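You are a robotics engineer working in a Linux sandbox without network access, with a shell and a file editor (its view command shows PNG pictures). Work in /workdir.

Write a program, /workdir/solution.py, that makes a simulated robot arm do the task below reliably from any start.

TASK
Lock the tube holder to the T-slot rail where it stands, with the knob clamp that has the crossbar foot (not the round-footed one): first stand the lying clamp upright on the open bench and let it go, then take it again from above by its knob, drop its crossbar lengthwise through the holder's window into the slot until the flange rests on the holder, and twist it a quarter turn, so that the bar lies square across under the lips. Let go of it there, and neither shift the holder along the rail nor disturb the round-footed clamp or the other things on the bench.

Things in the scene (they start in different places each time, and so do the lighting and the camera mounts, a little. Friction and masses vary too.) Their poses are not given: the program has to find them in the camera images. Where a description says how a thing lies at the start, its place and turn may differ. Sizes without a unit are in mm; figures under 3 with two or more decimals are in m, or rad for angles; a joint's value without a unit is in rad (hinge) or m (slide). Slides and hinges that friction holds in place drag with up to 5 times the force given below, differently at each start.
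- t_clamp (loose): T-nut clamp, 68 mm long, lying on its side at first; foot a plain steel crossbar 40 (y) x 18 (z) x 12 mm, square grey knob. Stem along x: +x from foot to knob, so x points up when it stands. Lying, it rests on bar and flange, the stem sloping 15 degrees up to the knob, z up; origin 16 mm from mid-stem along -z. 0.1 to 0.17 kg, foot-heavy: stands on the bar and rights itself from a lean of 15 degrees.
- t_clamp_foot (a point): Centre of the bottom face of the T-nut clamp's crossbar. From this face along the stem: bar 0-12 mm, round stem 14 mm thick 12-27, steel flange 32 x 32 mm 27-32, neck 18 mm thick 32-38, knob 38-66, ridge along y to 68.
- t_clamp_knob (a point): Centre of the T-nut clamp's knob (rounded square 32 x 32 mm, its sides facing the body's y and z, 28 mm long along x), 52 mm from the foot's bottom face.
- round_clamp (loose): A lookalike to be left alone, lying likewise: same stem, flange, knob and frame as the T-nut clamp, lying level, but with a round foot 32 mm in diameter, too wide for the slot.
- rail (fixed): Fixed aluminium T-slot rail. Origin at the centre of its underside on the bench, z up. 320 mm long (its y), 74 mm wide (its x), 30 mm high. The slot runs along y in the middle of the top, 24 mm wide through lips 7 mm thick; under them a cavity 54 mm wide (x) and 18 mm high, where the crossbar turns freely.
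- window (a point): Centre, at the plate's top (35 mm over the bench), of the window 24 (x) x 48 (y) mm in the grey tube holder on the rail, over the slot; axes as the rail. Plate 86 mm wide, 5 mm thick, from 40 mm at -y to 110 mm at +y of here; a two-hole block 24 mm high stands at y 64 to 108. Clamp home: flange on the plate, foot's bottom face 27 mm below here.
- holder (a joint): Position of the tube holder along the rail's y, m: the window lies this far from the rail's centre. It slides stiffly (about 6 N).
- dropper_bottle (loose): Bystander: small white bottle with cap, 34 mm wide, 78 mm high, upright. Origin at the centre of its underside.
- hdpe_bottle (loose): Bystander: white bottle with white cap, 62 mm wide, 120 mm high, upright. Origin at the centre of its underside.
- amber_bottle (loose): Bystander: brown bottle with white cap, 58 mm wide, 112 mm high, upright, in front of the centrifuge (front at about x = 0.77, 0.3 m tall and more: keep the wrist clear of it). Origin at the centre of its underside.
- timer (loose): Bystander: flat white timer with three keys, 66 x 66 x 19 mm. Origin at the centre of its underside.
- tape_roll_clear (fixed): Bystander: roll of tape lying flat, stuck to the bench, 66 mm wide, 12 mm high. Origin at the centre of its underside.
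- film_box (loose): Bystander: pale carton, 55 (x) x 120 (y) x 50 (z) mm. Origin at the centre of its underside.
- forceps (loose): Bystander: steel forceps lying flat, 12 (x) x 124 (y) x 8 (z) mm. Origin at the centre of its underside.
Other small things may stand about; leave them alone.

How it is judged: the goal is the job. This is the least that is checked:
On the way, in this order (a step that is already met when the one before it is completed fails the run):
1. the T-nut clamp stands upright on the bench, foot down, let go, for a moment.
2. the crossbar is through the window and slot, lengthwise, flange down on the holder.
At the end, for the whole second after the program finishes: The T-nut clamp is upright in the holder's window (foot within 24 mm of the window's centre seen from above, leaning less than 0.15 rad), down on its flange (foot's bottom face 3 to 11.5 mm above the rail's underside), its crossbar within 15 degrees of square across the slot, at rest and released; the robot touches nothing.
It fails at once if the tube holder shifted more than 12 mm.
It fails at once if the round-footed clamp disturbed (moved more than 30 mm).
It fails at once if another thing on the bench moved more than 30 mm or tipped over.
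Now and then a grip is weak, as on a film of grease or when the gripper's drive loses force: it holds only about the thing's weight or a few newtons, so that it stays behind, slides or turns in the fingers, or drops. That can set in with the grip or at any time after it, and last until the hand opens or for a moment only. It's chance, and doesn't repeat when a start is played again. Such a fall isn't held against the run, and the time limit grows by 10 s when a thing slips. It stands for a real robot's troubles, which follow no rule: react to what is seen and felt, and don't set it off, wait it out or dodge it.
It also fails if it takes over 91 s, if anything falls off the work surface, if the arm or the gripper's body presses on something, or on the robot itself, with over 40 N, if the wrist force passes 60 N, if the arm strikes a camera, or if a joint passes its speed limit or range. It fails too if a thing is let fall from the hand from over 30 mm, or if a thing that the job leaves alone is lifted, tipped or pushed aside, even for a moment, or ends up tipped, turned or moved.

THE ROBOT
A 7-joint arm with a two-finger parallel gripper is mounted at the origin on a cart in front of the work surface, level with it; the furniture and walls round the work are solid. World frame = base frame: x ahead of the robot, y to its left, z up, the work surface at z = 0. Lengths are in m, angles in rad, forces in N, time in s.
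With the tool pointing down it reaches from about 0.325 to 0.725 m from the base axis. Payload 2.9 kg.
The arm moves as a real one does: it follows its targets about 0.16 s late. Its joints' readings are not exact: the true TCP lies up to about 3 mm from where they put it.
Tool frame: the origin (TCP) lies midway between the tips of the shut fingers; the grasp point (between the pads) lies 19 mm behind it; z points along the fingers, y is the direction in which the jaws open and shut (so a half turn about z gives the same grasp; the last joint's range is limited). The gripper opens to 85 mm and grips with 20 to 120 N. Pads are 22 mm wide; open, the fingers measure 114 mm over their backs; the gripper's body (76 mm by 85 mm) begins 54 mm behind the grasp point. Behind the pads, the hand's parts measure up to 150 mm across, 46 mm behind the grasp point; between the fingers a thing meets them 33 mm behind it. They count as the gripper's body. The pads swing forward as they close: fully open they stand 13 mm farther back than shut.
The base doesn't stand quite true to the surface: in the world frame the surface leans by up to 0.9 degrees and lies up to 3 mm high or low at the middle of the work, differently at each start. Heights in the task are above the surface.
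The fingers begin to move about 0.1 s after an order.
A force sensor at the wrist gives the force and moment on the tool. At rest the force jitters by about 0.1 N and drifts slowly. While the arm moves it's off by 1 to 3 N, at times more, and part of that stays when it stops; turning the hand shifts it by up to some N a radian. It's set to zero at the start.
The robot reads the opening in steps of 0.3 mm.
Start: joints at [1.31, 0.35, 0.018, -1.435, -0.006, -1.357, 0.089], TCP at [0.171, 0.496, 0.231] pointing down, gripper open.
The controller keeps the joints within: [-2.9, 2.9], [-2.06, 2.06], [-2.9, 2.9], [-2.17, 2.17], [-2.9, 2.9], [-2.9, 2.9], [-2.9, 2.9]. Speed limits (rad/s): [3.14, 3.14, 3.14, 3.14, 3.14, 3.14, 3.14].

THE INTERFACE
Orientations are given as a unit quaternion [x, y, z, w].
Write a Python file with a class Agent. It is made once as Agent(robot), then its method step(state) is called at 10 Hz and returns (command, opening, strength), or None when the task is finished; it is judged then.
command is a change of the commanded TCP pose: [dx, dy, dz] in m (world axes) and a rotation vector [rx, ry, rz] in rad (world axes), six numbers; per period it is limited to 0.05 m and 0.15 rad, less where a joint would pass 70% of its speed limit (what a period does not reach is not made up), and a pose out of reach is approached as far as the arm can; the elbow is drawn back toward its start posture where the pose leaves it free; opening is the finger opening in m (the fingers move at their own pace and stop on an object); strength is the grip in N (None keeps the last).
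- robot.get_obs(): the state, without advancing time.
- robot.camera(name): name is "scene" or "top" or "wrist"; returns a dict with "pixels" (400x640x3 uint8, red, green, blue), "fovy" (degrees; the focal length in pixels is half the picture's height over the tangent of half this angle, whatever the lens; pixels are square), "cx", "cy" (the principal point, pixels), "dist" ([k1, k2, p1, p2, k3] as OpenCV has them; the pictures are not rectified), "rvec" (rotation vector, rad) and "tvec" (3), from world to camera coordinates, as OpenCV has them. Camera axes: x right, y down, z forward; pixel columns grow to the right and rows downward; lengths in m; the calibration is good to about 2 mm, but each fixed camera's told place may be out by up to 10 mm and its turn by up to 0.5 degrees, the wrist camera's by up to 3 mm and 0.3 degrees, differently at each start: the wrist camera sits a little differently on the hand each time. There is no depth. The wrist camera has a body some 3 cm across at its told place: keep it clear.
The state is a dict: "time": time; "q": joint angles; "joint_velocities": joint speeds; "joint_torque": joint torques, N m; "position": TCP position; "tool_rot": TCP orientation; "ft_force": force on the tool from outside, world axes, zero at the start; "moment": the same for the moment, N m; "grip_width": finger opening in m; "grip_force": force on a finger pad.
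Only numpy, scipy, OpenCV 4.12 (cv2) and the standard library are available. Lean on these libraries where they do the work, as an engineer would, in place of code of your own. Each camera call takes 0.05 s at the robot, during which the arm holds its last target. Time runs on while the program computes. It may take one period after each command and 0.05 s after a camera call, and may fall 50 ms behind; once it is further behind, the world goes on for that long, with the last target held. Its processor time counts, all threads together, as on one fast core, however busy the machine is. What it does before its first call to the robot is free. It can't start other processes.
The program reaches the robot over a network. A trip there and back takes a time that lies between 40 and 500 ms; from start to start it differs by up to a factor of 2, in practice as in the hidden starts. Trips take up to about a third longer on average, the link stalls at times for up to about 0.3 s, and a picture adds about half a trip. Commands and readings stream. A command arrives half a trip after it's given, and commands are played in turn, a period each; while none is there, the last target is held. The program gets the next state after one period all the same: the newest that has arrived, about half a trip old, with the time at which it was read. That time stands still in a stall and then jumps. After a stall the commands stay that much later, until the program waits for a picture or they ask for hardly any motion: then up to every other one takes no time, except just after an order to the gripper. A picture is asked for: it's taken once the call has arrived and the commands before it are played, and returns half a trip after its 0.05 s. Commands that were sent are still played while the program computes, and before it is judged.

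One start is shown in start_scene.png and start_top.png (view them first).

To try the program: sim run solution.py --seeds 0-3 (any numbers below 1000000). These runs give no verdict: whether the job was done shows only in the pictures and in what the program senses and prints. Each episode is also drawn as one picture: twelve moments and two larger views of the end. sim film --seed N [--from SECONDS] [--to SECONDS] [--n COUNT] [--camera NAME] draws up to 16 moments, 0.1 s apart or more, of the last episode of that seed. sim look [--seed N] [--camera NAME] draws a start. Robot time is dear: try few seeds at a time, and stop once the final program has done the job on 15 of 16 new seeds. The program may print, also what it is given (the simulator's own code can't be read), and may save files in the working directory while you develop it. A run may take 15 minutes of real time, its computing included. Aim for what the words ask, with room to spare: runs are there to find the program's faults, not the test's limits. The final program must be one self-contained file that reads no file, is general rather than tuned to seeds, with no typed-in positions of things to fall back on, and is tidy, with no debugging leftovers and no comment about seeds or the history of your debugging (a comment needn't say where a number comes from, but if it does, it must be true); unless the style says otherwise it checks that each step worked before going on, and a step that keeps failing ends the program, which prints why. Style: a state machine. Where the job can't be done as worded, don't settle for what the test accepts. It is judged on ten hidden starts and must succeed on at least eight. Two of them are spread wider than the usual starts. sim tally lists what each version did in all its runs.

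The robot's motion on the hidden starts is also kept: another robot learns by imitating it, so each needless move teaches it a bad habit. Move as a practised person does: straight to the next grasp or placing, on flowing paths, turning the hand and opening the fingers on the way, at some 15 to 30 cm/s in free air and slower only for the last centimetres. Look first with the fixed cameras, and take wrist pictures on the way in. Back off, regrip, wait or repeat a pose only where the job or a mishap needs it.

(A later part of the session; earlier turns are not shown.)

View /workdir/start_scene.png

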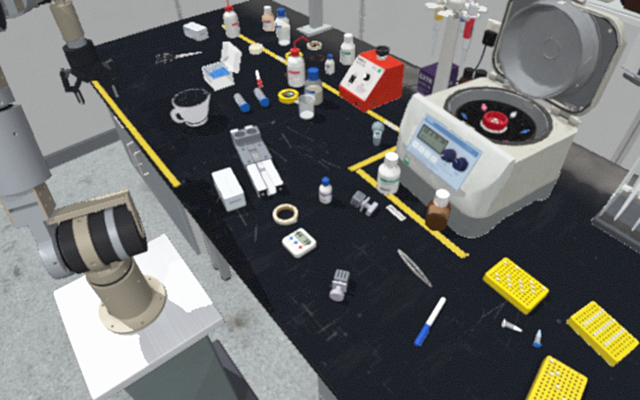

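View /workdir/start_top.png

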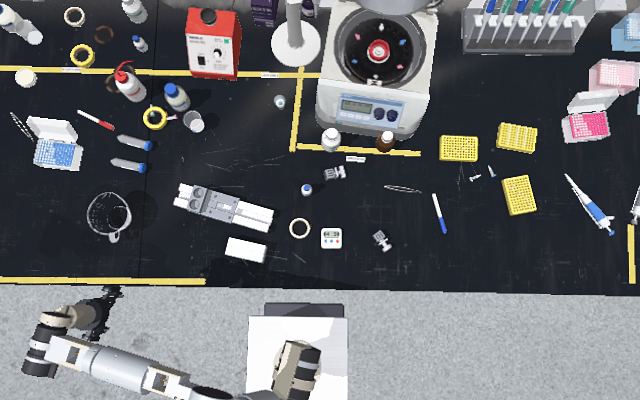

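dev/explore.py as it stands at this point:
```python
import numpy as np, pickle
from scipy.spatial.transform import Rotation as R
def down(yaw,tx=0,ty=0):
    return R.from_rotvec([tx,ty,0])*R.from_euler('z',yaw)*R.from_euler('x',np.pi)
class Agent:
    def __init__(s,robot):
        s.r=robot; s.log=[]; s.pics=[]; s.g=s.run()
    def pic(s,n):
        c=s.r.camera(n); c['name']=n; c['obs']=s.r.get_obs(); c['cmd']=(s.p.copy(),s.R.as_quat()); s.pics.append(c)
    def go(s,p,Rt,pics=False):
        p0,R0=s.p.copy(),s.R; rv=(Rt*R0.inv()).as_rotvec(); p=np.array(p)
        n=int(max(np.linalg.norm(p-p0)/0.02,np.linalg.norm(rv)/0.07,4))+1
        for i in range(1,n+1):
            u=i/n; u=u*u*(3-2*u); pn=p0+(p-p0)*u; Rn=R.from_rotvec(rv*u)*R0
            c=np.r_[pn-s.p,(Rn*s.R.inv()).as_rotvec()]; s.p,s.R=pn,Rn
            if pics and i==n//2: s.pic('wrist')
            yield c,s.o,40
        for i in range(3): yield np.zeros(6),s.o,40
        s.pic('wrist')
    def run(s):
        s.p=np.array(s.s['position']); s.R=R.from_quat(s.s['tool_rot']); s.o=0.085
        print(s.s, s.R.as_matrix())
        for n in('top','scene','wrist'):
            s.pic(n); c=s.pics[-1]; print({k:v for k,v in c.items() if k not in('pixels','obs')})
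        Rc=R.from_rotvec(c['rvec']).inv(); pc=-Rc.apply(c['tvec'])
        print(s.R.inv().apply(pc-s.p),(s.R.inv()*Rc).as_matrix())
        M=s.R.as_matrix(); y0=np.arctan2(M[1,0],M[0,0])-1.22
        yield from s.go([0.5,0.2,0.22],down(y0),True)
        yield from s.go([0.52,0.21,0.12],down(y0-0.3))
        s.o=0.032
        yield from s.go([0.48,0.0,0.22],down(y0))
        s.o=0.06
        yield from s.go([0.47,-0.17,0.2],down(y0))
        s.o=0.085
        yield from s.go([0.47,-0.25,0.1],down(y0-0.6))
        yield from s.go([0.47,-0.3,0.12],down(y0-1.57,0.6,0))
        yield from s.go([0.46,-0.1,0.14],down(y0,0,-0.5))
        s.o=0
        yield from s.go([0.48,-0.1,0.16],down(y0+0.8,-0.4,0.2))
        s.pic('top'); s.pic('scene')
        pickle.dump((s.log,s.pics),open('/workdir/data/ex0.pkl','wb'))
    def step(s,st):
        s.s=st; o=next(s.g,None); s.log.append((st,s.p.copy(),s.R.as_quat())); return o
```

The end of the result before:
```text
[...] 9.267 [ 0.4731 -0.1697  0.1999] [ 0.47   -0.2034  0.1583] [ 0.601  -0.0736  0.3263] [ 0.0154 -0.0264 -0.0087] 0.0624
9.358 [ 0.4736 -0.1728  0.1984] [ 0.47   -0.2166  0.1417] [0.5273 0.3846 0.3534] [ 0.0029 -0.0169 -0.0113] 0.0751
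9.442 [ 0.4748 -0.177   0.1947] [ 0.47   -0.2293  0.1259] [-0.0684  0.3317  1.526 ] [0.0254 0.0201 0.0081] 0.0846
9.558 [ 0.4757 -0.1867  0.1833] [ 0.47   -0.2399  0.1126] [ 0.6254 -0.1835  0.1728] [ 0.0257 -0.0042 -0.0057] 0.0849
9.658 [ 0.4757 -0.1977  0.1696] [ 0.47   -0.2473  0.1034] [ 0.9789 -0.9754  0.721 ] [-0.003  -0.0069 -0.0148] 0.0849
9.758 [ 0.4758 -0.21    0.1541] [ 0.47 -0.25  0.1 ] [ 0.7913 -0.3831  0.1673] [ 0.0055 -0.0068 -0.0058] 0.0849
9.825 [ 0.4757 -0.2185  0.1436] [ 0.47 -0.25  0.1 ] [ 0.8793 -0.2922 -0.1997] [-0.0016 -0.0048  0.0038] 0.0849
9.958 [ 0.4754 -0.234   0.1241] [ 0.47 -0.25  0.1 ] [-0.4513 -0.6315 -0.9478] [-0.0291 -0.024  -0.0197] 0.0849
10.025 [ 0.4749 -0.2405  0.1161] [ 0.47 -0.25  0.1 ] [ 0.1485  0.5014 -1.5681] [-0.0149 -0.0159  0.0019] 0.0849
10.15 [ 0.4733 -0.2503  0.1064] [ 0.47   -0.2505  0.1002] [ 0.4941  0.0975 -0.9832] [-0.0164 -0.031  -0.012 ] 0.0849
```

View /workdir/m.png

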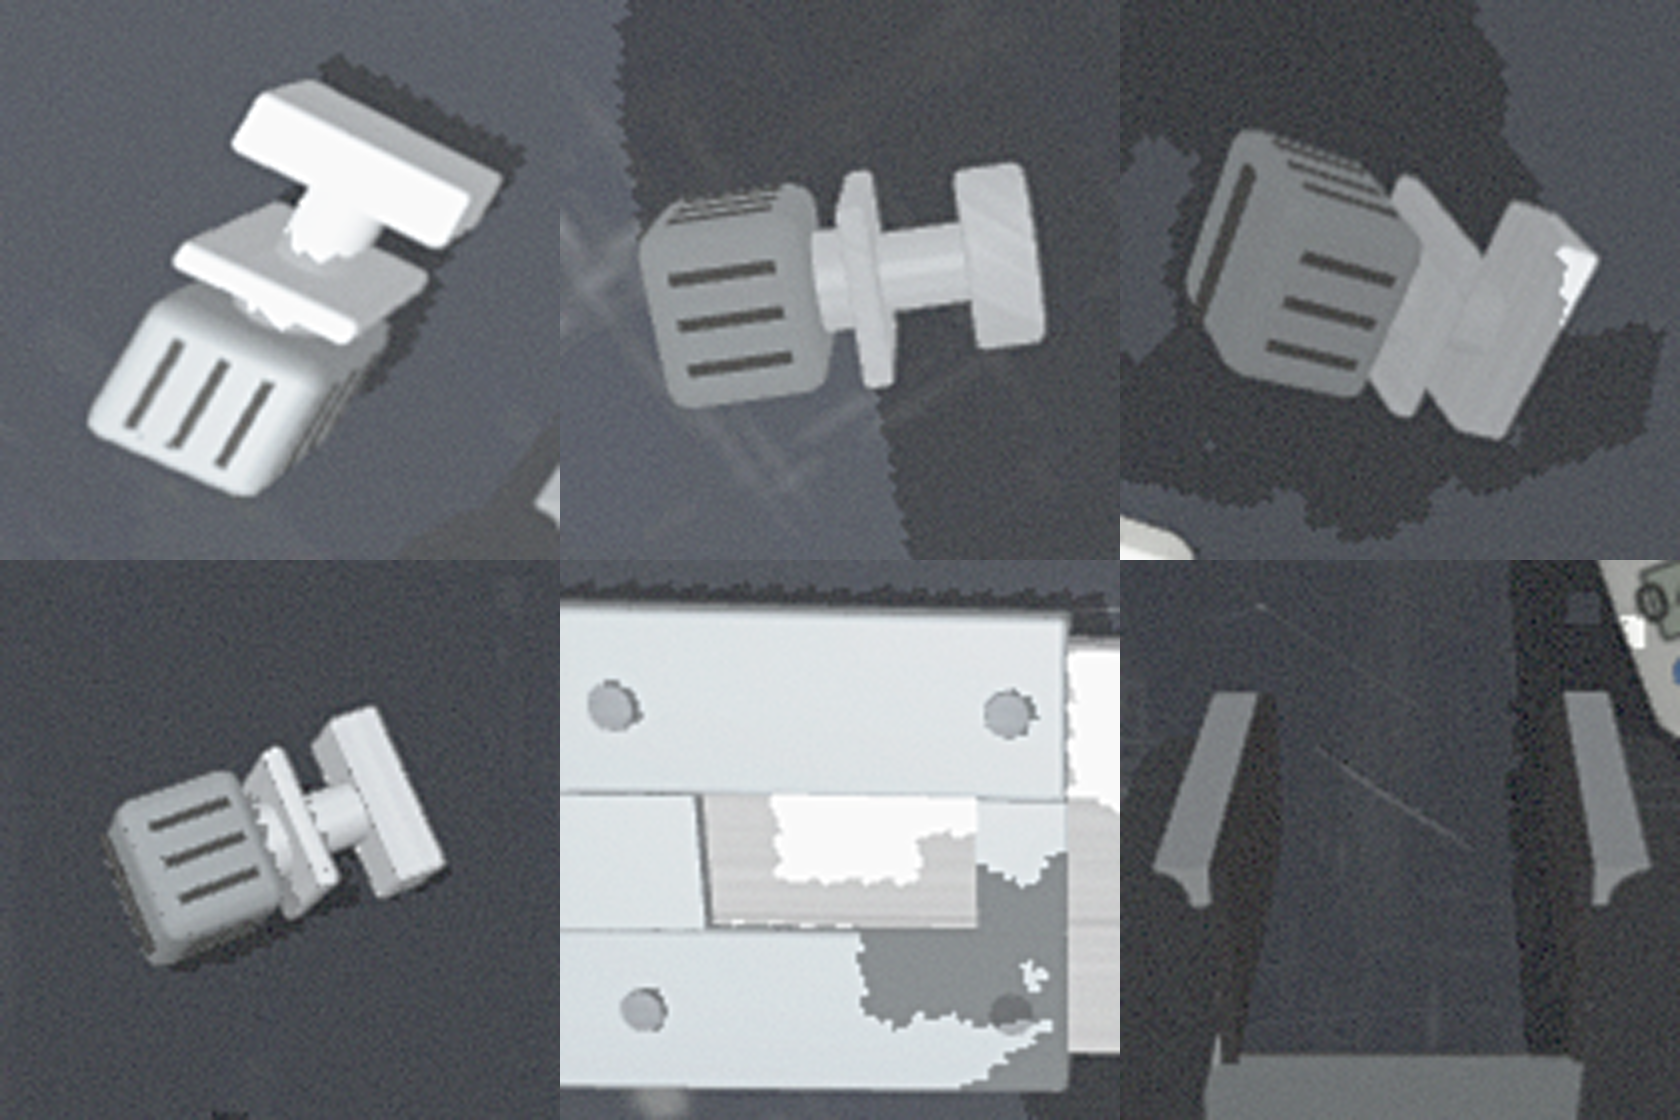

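```bash
cd /workdir; python3 - <<'E'
s=open('dev/explore.py').read()
a=s.index("        yield from s.go([0.5,0.2,0.22]"); b=s.index("    def step")
s=s[:a]+'''        y0=0
        def hold(n):
            for i in range(n): yield np.zeros(6),s.o,40
        def lin(d,n):
            for i in range(n):
                s.p=s.p+d; yield np.r_[d,0,0,0],s.o,40
        s.o=0.032
        yield from s.go([0.5,0.21,0.14],down(0.3))
        yield from hold(15); s.pic('wrist')
        yield from s.go([0.5,0.21,0.09],down(0.3))
        yield from hold(8)
        yield from lin(np.array([.001,.001,0]),1); yield from hold(10)
        yield from s.go([0.48,0.1,0.2],down(0.))
        s.o=0.055
        yield from s.go([0.51,-0.25,0.14],down(-1.3,0.5,0),True)
        yield from hold(12); s.pic('wrist')
        s.o=0
        yield from s.go([0.41,-0.27,0.016],down(-0.5))
        yield from hold(8); f0=s.s['ft_force'][2]
        for i in range(60):
            yield from lin(np.array([0,0,-.0005]),1)
            if s.s['ft_force'][2]-f0>3: break
        yield from hold(15)
        yield from lin(np.array([0,0,.001]),8)
        yield from hold(5)
        pickle.dump((s.log,s.pics),open('/workdir/data/ex1.pkl','wb'))
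'''+s[b:]
open('dev/explore2.py','w').write(s)
E
sim run dev/explore2.py --seeds 1 | tail -12; python3 - <<'E'
import numpy as np,pickle
from scipy.spatial.transform import Rotation as R
np.set_printoptions(precision=1,suppress=True,linewidth=170)
log,pics=pickle.load(open('/workdir/data/ex1.pkl','rb'))
for l in log:
    e=(l[0]['position']-l[1])*1e3
    if np.linalg.norm(e)<25: print(round(l[0]['time'],2),l[1]*1e3,e,(R.from_quat(l[0]['tool_rot'])*R.from_quat(l[2]).inv()).as_rotvec()*1e3,l[0]['ft_force'])
E
```

```text
            0.00029329,  0.00059874]), 'joint_torque': array([-7.15007766e-01, -3.48747537e+01, -1.25982913e+00,  1.72873155e+01,
           -2.22373572e+00,  3.43488481e-02,  1.47457764e-02]), 'position': array([0.16700597, 0.49812833, 0.23099393]), 'tool_rot': array([ 8.12344288e-01,  5.83177489e-01, -4.27607489e-04, -7.68436942e-04]), 'ft_force': array([0., 0., 0.]), 'moment': array([ 0.00516926, -0.01182702,  0.00349914]), 'grip_force': 0.0, 'grip_width': 0.085536} [[ 3.19807667e-01  9.47481148e-01 -1.59099925e-03]
     [ 9.47482462e-01 -3.19806852e-01  7.49728599e-04]
     [ 2.01541251e-04 -1.74721284e-03 -9.99998453e-01]]
    {'fovy': 43.5097812536657, 'cx': 319.85663259463735, 'cy': 205.6905183283528, 'dist': array([0.04003208, 0.        , 0.        , 0.        , 0.        ]), 'rvec': array([ 2.13745757, -2.17836732,  0.13647492]), 'tvec': array([-0.03227743,  0.48950959,  1.58098636]), 'name': 'top', 'cmd': (array([0.16700597, 0.49812833, 0.23099393]), array([ 8.12344288e-01,  5.83177489e-01, -4.27607489e-04, -7.68436942e-04]))}
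    {'fovy': 52.64364595500651, 'cx': 317.83230027744133, 'cy': 202.81163420833172, 'dist': array([-0.07413557,  0.        ,  0.        ,  0.        ,  0.        ]), 'rvec': array([ 2.22226389, -0.75086877,  0.30792581]), 'tvec': array([-0.44741054,  0.24072727,  0.89444527]), 'name': 'scene', 'cmd': (array([0.16700597, 0.49812833, 0.23099393]), array([ 8.12344288e-01,  5.83177489e-01, -4.27607489e-04, -7.68436942e-04]))}
    {'fovy': 62.059858834884174, 'cx': 317.5808151053708, 'cy': 198.49626594436003, 'dist': array([0.0080481, 0.       , 0.       , 0.       , 0.       ]), 'rvec': array([-2.78500724,  0.45997881,  0.07668595]), 'tvec': array([-0.00319089,  0.4577541 ,  0.54686996]), 'name': 'wrist', 'cmd': (array([0.16700597, 0.49812833, 0.23099393]), array([ 8.12344288e-01,  5.83177489e-01, -4.27607489e-04, -7.68436942e-04]))}
    [ 0.08207726  0.00575687 -0.14266387] [[-2.05874492e-03 -9.48418549e-01 -3.17014224e-01]
     [ 9.99997791e-01 -2.08677981e-03 -2.51091858e-04]
     [-4.23398706e-04 -3.17014041e-01  9.48420750e-01]]
seed 1 drawn, picture: /workdir/pics/film_2_1.png
1 run
0.0 [168.8 496.5 230.5] [-1.8  1.6  0.5] [0.  0.  5.2] [0. 0. 0.]
0.97 [174.1 492.  229. ] [-6.9  6.2  2.1] [ 0.1 -0.8 20.5] [-0.2  0.1 -0.1]
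1.06 [182.5 484.7 226.8] [-15.3  13.4   4.4] [ 0.1 -0.8 44.3] [-0.2  0.1 -0. ]
3.27 [500. 210. 140.] [-10.    2.4   5.7] [-3.4  1.2 20.1] [-0.1  0.2 -0.4]
3.34 [500. 210. 140.] [-3.6 -2.5  3.9] [-3.4  0.3  3.4] [-0.3 -0.9 -0.3]
3.47 [500. 210. 140.] [ 1.1 -2.5  1.5] [-0.   1.3 -6.4] [-0.  -0.1  0.1]
3.91 [500. 210. 140.] [ 3.3  0.9 -0.4] [-1.6  0.7 -2.1] [-0.6  0.3 -0.1]
4.0 [500. 210. 140.] [ 3.   1.9 -0.4] [-1.9  0.6  0.2] [-0.4  0.3 -0.2]
4.12 [500. 210. 140.] [ 3.6  0.7 -0.6] [-2.5  0.7 -1.9] [-0.   0.1  0.1]
4.22 [500. 210. 140.] [ 4.5 -0.1 -0.8] [-2.6  0.4 -4. ] [-0.1  0.1 -0.6]
4.31 [500. 210. 140.] [ 5.2 -0.5 -0.2] [-1.8 -1.2 -4.9] [ 0.2  0.3 -0. ]
4.42 [500. 210. 140.] [ 4.8 -1.2  0. ] [-1.9 -0.6 -6. ] [-0.4  0.1 -0.1]
4.5 [500. 210. 140.] [ 4.5 -1.6  0.1] [-1.9 -0.2 -6.3] [-0.5  0.2  0. ]
4.61 [500. 210. 140.] [ 4.4 -1.7  0.2] [-1.6 -0.6 -6.5] [-0.5  0.1 -0.2]
4.71 [500. 210. 140.] [ 4.3 -1.8  0.3] [-1.6 -0.6 -6.5] [-0.4 -0.  -0.2]
4.82 [500. 210. 140.] [ 4.2 -1.8  0.3] [-1.6 -0.5 -6.4] [-0.4  0.3 -0.2]
4.91 [500. 210. 140.] [ 4.1 -1.8  0.3] [-1.7 -0.4 -6.4] [-0.5  0.2 -0.2]
5.02 [500. 210. 140.] [ 4.1 -1.8  0.3] [-1.7 -0.4 -6.3] [-0.5  0.1 -0.1]
5.1 [500. 210. 140.] [ 4.  -1.8  0.3] [-1.7 -0.3 -6.3] [-0.5  0.3 -0.3]
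5.22 [500. 210. 140.] [ 4.  -1.8  0.3] [-1.7 -0.4 -6.4] [-0.5  0.2 -0.1]
5.29 [500.  210.  134.8] [ 4.  -1.8  5.5] [-1.7 -0.3 -6.3] [-0.6  0.2 -0.1]
5.76 [500.  210.  122.4] [ 4.  -1.8 17.9] [-1.7 -0.3 -6.3] [-0.6  0.2 -0.1]
6.38 [500. 210.  90.] [ 4.  -1.6 11.8] [-0.6 -1.2 -6.5] [-0.8  0.4 -0.6]
6.47 [500. 210.  90.] [ 3.9 -1.8  5.1] [-1.5 -0.4 -6.4] [-0.2  0.1 -0.7]
6.89 [500. 210.  90.] [ 4.1 -1.8  0.4] [-1.7 -0.5 -6.3] [-0.2  0.2  0.1]
7.02 [500. 210.  90.] [ 4.1 -1.8  0.4] [-1.7 -0.5 -6.3] [-0.   0.3  0.2]
7.08 [500. 210.  90.] [ 4.  -1.7  0.3] [-1.7 -0.3 -6.2] [-0.1  0.2  0.3]
7.21 [500. 210.  90.] [ 4.  -1.8  0. ] [-2.   0.1 -6.3] [-0.2  0.1  0.1]
7.29 [500. 210.  90.] [ 3.9 -1.8 -0.2] [-2.2  0.4 -6.3] [-0.2  0.   0.1]
7.4 [500. 210.  90.] [ 3.8 -1.9 -0.5] [-2.5  1.1 -6.3] [-0.2  0.   0.2]
7.51 [500. 210.  90.] [ 3.8 -2.  -0.8] [-2.8  1.5 -6.4] [-0.5  0.   0.3]
7.6 [501. 211.  90.] [ 2.7 -2.9 -1.1] [-3.1  2.  -6.3] [-0.4  0.2  0.1]
7.7 [501. 211.  90.] [ 2.6 -3.  -1.4] [-3.3  2.5 -6.3] [-0.3  0.   0.2]
7.81 [501. 211.  90.] [ 2.6 -3.  -1.7] [-3.5  2.8 -6.3] [-0.2  0.2  0.3]
7.9 [501. 211.  90.] [ 2.7 -3.  -1.6] [-3.4  2.7 -6.3] [-0.2  0.1  0.3]
7.99 [501. 211.  90.] [ 2.8 -2.7 -1.4] [-3.2  2.4 -6.4] [-0.2  0.   0.4]
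8.11 [501. 211.  90.] [ 3.  -2.4 -1.1] [-2.8  1.8 -6.3] [-0.2  0.1  0.2]
8.21 [501. 211.  90.] [ 3.2 -2.3 -0.8] [-2.6  1.2 -6.3] [-0.3  0.2  0.1]
8.31 [501. 211.  90.] [ 3.4 -2.1 -0.5] [-2.2  0.6 -6.3] [-0.4  0.2  0.3]
8.41 [501. 211.  90.] [ 3.6 -2.  -0.3] [-2.   0.3 -6.3] [-0.3  0.1  0.2]
8.51 [501. 211.  90.] [ 3.7 -1.9 -0.2] [-1.9 -0.1 -6.3] [-0.3  0.   0.2]
8.6 [501. 211.  90.] [ 3.9 -1.9  0. ] [-1.7 -0.4 -6.3] [-0.5  0.2  0.1]
8.72 [500.1 206.2  94.7] [ 5.   3.  -4.6] [-1.5 -0.8  6.6] [-0.5  0.1  0.1]
8.81 [497.7 193.7 107.2] [  7.5  15.6 -16.9] [-1.5 -0.9 40.6] [-0.3  0.2  0.2]
9.68 [480. 100. 200.] [  6.3  14.2 -19.2] [-6.7  3.6 44.7] [ 0.1 -0.6  0.5]
9.79 [480.2  97.5 199.6] [ 5.   1.9 -7. ] [-8.8 -0.4 14.6] [ 0.1 -1.6  1.3]
10.25 [480.8  90.2 198.3] [2.4 9.6 1.5] [-12.8  -7.5  31.5] [-0.1  0.1  0.1]
10.34 [481.8  78.7 196.4] [ 1.6 20.6  3.5] [-26.5 -18.1  72. ] [-0.  0.  0.]
12.59 [ 510. -250.  140.] [ 0.7 10.5  2.8] [-28.3  -6.4  48.8] [-0.1  0.7  0. ]
12.68 [ 510. -250.  140.] [1.4 2.5 1.4] [-16.7   0.5  19.3] [-0.9 -0.2  0.4]
12.79 [ 510. -250.  140.] [ 2.8 -1.   0.7] [-6.2  2.9  1.4] [-0.9 -0.1  0.1]
13.25 [ 510. -250.  140.] [ 5.  -1.8 -0.8] [ 1.4  5.7 -3.7] [-0.4  0.5  0.3]
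13.37 [ 510. -250.  140.] [ 4.6 -1.8 -1.3] [ 1.6  6.5 -4.1] [-0.4  0.5  0.1]
13.47 [ 510. -250.  140.] [ 4.4 -1.7 -0.9] [ 1.1  6.1 -4.1] [-0.4  0.4  0.4]
13.57 [ 510. -250.  140.] [ 4.2 -1.7 -0.4] [ 0.5  5.4 -4.4] [-0.4  0.4  0.3]
13.68 [ 510. -250.  140.] [ 4.1 -1.8  0. ] [ 0.1  4.9 -4.5] [-0.4  0.4  0.2]
13.78 [ 510. -250.  140.] [ 4.1 -1.8  0.2] [-0.1  4.7 -4.7] [-0.4  0.5  0. ]
13.88 [ 510. -250.  140.] [ 4.  -1.8  0.3] [-0.2  4.6 -4.8] [-0.4  0.5 -0. ]
13.92 [ 510. -250.  140.] [ 4.  -1.8  0.3] [-0.1  4.6 -4.8] [-0.4  0.6  0. ]
14.07 [ 510. -250.  140.] [ 4.  -1.8  0.3] [-0.2  4.5 -4.8] [-0.4  0.5  0.1]
14.18 [ 510. -250.  140.] [ 4.  -1.8  0.3] [-0.2  4.6 -4.8] [-0.2  0.5  0.1]
14.25 [ 510. -250.  140.] [ 4.  -1.8  0.3] [-0.2  4.5 -4.8] [-0.4  0.6  0. ]
14.37 [ 508.5 -250.3  138.2] [ 5.4 -1.5  2.1] [  6.7   7.5 -16.2] [-0.5  0.6 -0.1]
14.8 [ 504.5 -251.1  133.1] [ 9.5 -0.7  7.2] [ 25.9  15.5 -48.1] [-0.5  0.6 -0.1]
14.9 [ 498.2 -252.4  125.4] [15.8  0.6 14.9] [ 55.5  28.  -97.3] [-0.4  0.7 -0. ]
16.18 [ 410. -270.   16.] [16.8  2.6 14.1] [ 59.   19.1 -92.5] [-1.5  1.  -0.1]
16.31 [ 410. -270.   16.] [9.9 1.4 6.1] [ 27.9   6.4 -39.9] [-0.5  0.9 -0.3]
16.41 [ 410. -270.   16.] [6.7 0.7 2.7] [ 13.8   1.8 -18.3] [-0.5  0.3 -0.3]
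16.82 [ 410. -270.   16.] [ 4.4 -1.6  0.9] [-0.9 -0.2 -5.6] [-0.7  0.3  0.1]
16.94 [ 410. -270.   16.] [ 4.3 -1.7  0.9] [-1.5 -0.2 -5.5] [-0.6  0.3  0.2]
17.03 [ 410. -270.   16.] [ 4.3 -1.8  0.9] [-1.8 -0.1 -5.5] [-0.5  0.2  0.2]
17.12 [ 410. -270.   16.] [ 4.1 -1.9  1. ] [-2.3  0.2 -5.6] [-0.5  0.3  0.1]
17.23 [ 410. -270.   16.] [ 3.8 -2.2  1.1] [-3.3  0.8 -4.6] [-0.5  0.4  0.1]
17.34 [ 410. -270.   16.] [ 3.6 -2.4  1.2] [-4.2  1.2 -3.6] [-0.6  0.3 -0.3]
17.43 [ 410. -270.   16.] [ 3.4 -2.2  1.2] [-3.9  1.1 -4.1] [-0.6  0.3  0. ]
17.52 [ 410.  -270.    15.5] [ 3.4 -1.9  1.8] [-3.3  0.8 -4.7] [-0.3  0.3 -0. ]
17.62 [ 410. -270.   15.] [ 3.1 -1.6  1.7] [-2.2  1.5 -5.4] [-0.5  0.4  0. ]
17.73 [ 410.  -270.    14.5] [ 2.7 -1.3  1.6] [-1.2  2.6 -5.7] [-0.4  0.6 -0. ]
17.84 [ 410. -270.   14.] [ 2.7 -1.2  1.9] [-0.7  3.2 -6. ] [-0.4  0.7  0.1]
17.93 [ 410.  -270.    13.5] [ 3.1 -1.3  2.3] [-0.7  2.8 -6. ] [-0.4  0.7  0.1]
18.0 [ 410. -270.   13.] [ 3.2 -1.4  2.6] [-0.6  2.9 -6.1] [-0.7  0.7  0.2]
18.15 [ 410.  -270.    12.5] [ 3.7 -1.6  2.5] [-1.1  1.8 -6.1] [-0.4  0.4  0. ]
18.23 [ 410. -270.   12.] [ 3.8 -1.7  2.6] [-1.2  1.6 -6.2] [-0.5  0.2  0.2]
18.34 [ 410.  -270.    11.5] [ 3.9 -1.7  2.6] [-1.3  1.4 -6.2] [-0.3  0.3  0.2]
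18.44 [ 410. -270.   11.] [ 3.9 -1.7  2.6] [-1.3  1.3 -6.2] [-0.6  0.3  0.3]
18.53 [ 410.  -270.    10.5] [ 4.  -1.7  2.7] [-1.3  1.2 -6.3] [-0.6  0.2  0.4]
18.65 [ 410. -270.   10.] [ 4.  -1.8  2.6] [-1.4  1.2 -6.3] [-0.5  0.3  0.1]
18.74 [ 410.  -270.     9.5] [ 4.  -1.8  2.7] [-1.4  1.1 -6.3] [-0.5  0.1  0.1]
18.82 [ 410. -270.    9.] [ 4.  -1.7  2.8] [-1.3  1.1 -6.2] [-0.5  0.1  0. ]
18.93 [ 410.  -270.     8.5] [ 4.  -1.8  2.7] [-1.4  1.  -6.2] [-0.4  0.1  0.1]
19.02 [ 410. -270.    8.] [ 4.  -1.8  2.8] [-1.4  1.1 -6.3] [-0.5 -0.   0.2]
19.14 [ 410.  -270.     7.5] [ 4.  -1.8  2.7] [-1.4  1.  -6.3] [-0.4 -0.2  0.1]
19.24 [ 410. -270.    7.] [ 4.  -1.8  2.7] [-1.4  1.  -6.3] [-0.3  0.1  0.1]
19.34 [ 410.  -270.     6.5] [ 4.  -1.8  2.7] [-1.4  1.  -6.3] [-0.4  0.1 -0.1]
19.43 [ 410. -270.    6.] [ 4.1 -1.8  2.8] [-1.5  1.  -6.3] [-0.2  0.   0.1]
19.52 [ 410.  -270.     5.5] [ 4.1 -1.8  2.8] [-1.4  1.  -6.4] [-0.3 -0.2 -0.1]
19.62 [ 410. -270.    5.] [ 4.1 -1.8  2.8] [-1.5  0.9 -6.4] [-0.5 -0.1  0. ]
19.73 [ 410.  -270.     4.5] [ 4.1 -1.8  2.8] [-1.5  0.8 -6.3] [-0.6 -0.   0. ]
19.84 [ 410. -270.    4.] [ 4.2 -1.9  2.8] [-1.5  0.8 -6.4] [-0.5 -0.1  0. ]
19.9 [ 410.  -270.     3.5] [ 4.2 -1.9  3. ] [-1.6  0.7 -6.3] [-0.6  0.  -0.2]
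20.02 [ 410. -270.    3.] [ 4.2 -1.9  2.9] [-1.6  0.7 -6.3] [-0.6  0.1 -0.2]
20.13 [ 410.  -270.     2.5] [ 4.3 -1.9  2.8] [-1.7  0.6 -6.3] [-0.7  0.1  0. ]
20.18 [ 410. -270.    2.] [ 4.3 -1.9  3.1] [-1.7  0.5 -6.2] [-0.6  0.1 -0. ]
20.33 [ 410.  -270.     1.5] [ 4.4 -2.   2.9] [-1.7  0.5 -6.3] [-0.6  0.1 -0.2]
20.44 [ 410. -270.    1.] [ 4.4 -2.   2.9] [-1.8  0.4 -6.3] [-0.3  0.3 -0.3]
20.53 [ 410.  -270.     0.5] [ 4.4 -2.   2.9] [-1.8  0.3 -6.3] [-0.4  0.2 -0. ]
20.62 [ 410. -270.   -0.] [ 4.5 -2.1  3. ] [-1.8  0.2 -6.4] [-0.5 -0.2 -0.1]
20.74 [ 410.  -270.    -0.5] [ 4.6 -2.1  3. ] [-1.9  0.1 -6.3] [-0.5 -0.   0.2]
20.82 [ 410. -270.   -1.] [ 4.6 -2.1  3.1] [-2.   0.  -6.3] [-0.5 -0.1  0.1]
20.92 [ 410.  -270.    -1.5] [ 4.7 -2.1  3.1] [-2.  -0.1 -6.2] [-0.7 -0.1 -0.1]
21.04 [ 410. -270.   -2.] [ 4.8 -2.2  3. ] [-2.1 -0.2 -6.3] [-0.6  0.   0.2]
21.13 [ 410.  -270.    -2.5] [ 4.8 -2.2  3.1] [-2.1 -0.3 -6.3] [-0.5  0.1  0. ]
21.23 [ 410. -270.   -3.] [ 4.9 -2.2  3.2] [-2.2 -0.4 -6.3] [-0.5  0.1 -0.1]
21.34 [ 410. -270.   -3.] [ 4.9 -2.2  2.9] [-2.2 -0.4 -6.2] [-0.8  0.7  3.5]
21.43 [ 410. -270.   -3.] [ 4.9 -2.3  2.8] [-2.3 -0.4 -6.2] [-1.5  1.6  8. ]
21.55 [ 410. -270.   -3.] [ 5.  -2.3  2.8] [-2.8 -0.2 -5.6] [-2.5  2.3 13. ]
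21.62 [ 410. -270.   -3.] [ 4.9 -2.3  2.8] [-2.9 -0.  -5.5] [-3.   2.6 15.4]
21.73 [ 410. -270.   -3.] [ 4.9 -2.2  2.7] [-3.1  0.  -5.3] [-3.4  2.6 17.3]
21.84 [ 410. -270.   -3.] [ 4.9 -2.3  2.7] [-3.3  0.  -5.5] [-3.5  2.8 17.9]
21.95 [ 410. -270.   -3.] [ 4.9 -2.3  2.7] [-3.4 -0.1 -5.4] [-3.2  2.7 18.1]
22.02 [ 410. -270.   -3.] [ 4.9 -2.3  2.7] [-3.4 -0.2 -5.5] [-3.3  2.7 18.4]
22.1 [ 410. -270.   -3.] [ 4.9 -2.3  2.7] [-3.5 -0.2 -5.5] [-3.1  2.7 18.4]
22.23 [ 410. -270.   -3.] [ 4.9 -2.3  2.7] [-3.5 -0.2 -5.4] [-2.9  2.5 18.6]
22.33 [ 410. -270.   -3.] [ 4.9 -2.3  2.7] [-3.6 -0.3 -5.4] [-3.   2.5 18.8]
22.43 [ 410. -270.   -3.] [ 4.9 -2.3  2.7] [-3.6 -0.4 -5.5] [-2.8  2.3 18.9]
22.54 [ 410. -270.   -3.] [ 4.9 -2.3  2.7] [-3.7 -0.5 -5.4] [-2.7  2.5 19.1]
22.64 [ 410. -270.   -3.] [ 4.9 -2.2  2.7] [-3.7 -0.5 -5.5] [-2.7  2.3 19.2]
22.72 [ 410. -270.   -3.] [ 4.9 -2.3  2.7] [-3.8 -0.5 -5.4] [-2.7  2.3 19.2]
22.85 [ 410. -270.   -2.] [ 4.9 -2.3  1.7] [-3.9 -0.6 -5.5] [-2.5  2.1 19.3]
22.93 [ 410. -270.   -1.] [ 4.9 -2.3  0.7] [-3.9 -0.6 -5.4] [-2.4  2.2 19.4]
23.04 [ 410. -270.   -0.] [ 4.9 -2.3 -0.3] [-3.9 -0.7 -5.4] [-2.4  2.1 19.5]
23.14 [ 410. -270.    1.] [ 4.9 -2.2 -1.3] [-4.  -0.6 -5.4] [-2.2  2.1 19.4]
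23.22 [ 410. -270.    2.] [ 4.9 -2.3 -2.3] [-4.1 -0.7 -5.3] [-1.9  1.8 18.9]
23.33 [ 410. -270.    3.] [ 4.9 -2.2 -3.3] [-4.1 -0.8 -5.3] [-1.7  1.6 18.4]
23.44 [ 410. -270.    4.] [ 4.9 -2.2 -4.3] [-4.2 -0.8 -5.3] [-1.4  1.4 17.6]
23.53 [ 410. -270.    5.] [ 4.9 -2.2 -5.2] [-4.2 -0.7 -5.2] [-0.2  0.4 15.8]
23.61 [ 410. -270.    5.] [ 4.9 -2.2 -5.2] [-4.3 -0.6 -5.1] [ 0.2  0.3 15.3]
23.69 [ 410. -270.    5.] [ 4.9 -2.3 -5.2] [-4.4 -0.6 -5. ] [ 0.2  0.4 15.1]
23.84 [ 410. -270.    5.] [ 4.9 -2.2 -5.1] [-4.4 -0.8 -4.9] [ 2.5 -1.7  5.2]
23.93 [ 410. -270.    5.] [ 3.6 -1.3 -5.1] [-1.6  2.4 -5.7] [ 1.4 -1.1  0.7]
24.03 [ 410. -270.    5.] [ 1.2  0.  -4.3] [ 3.1  9.2 -6.6] [-0.   0.6 -0.1]
```

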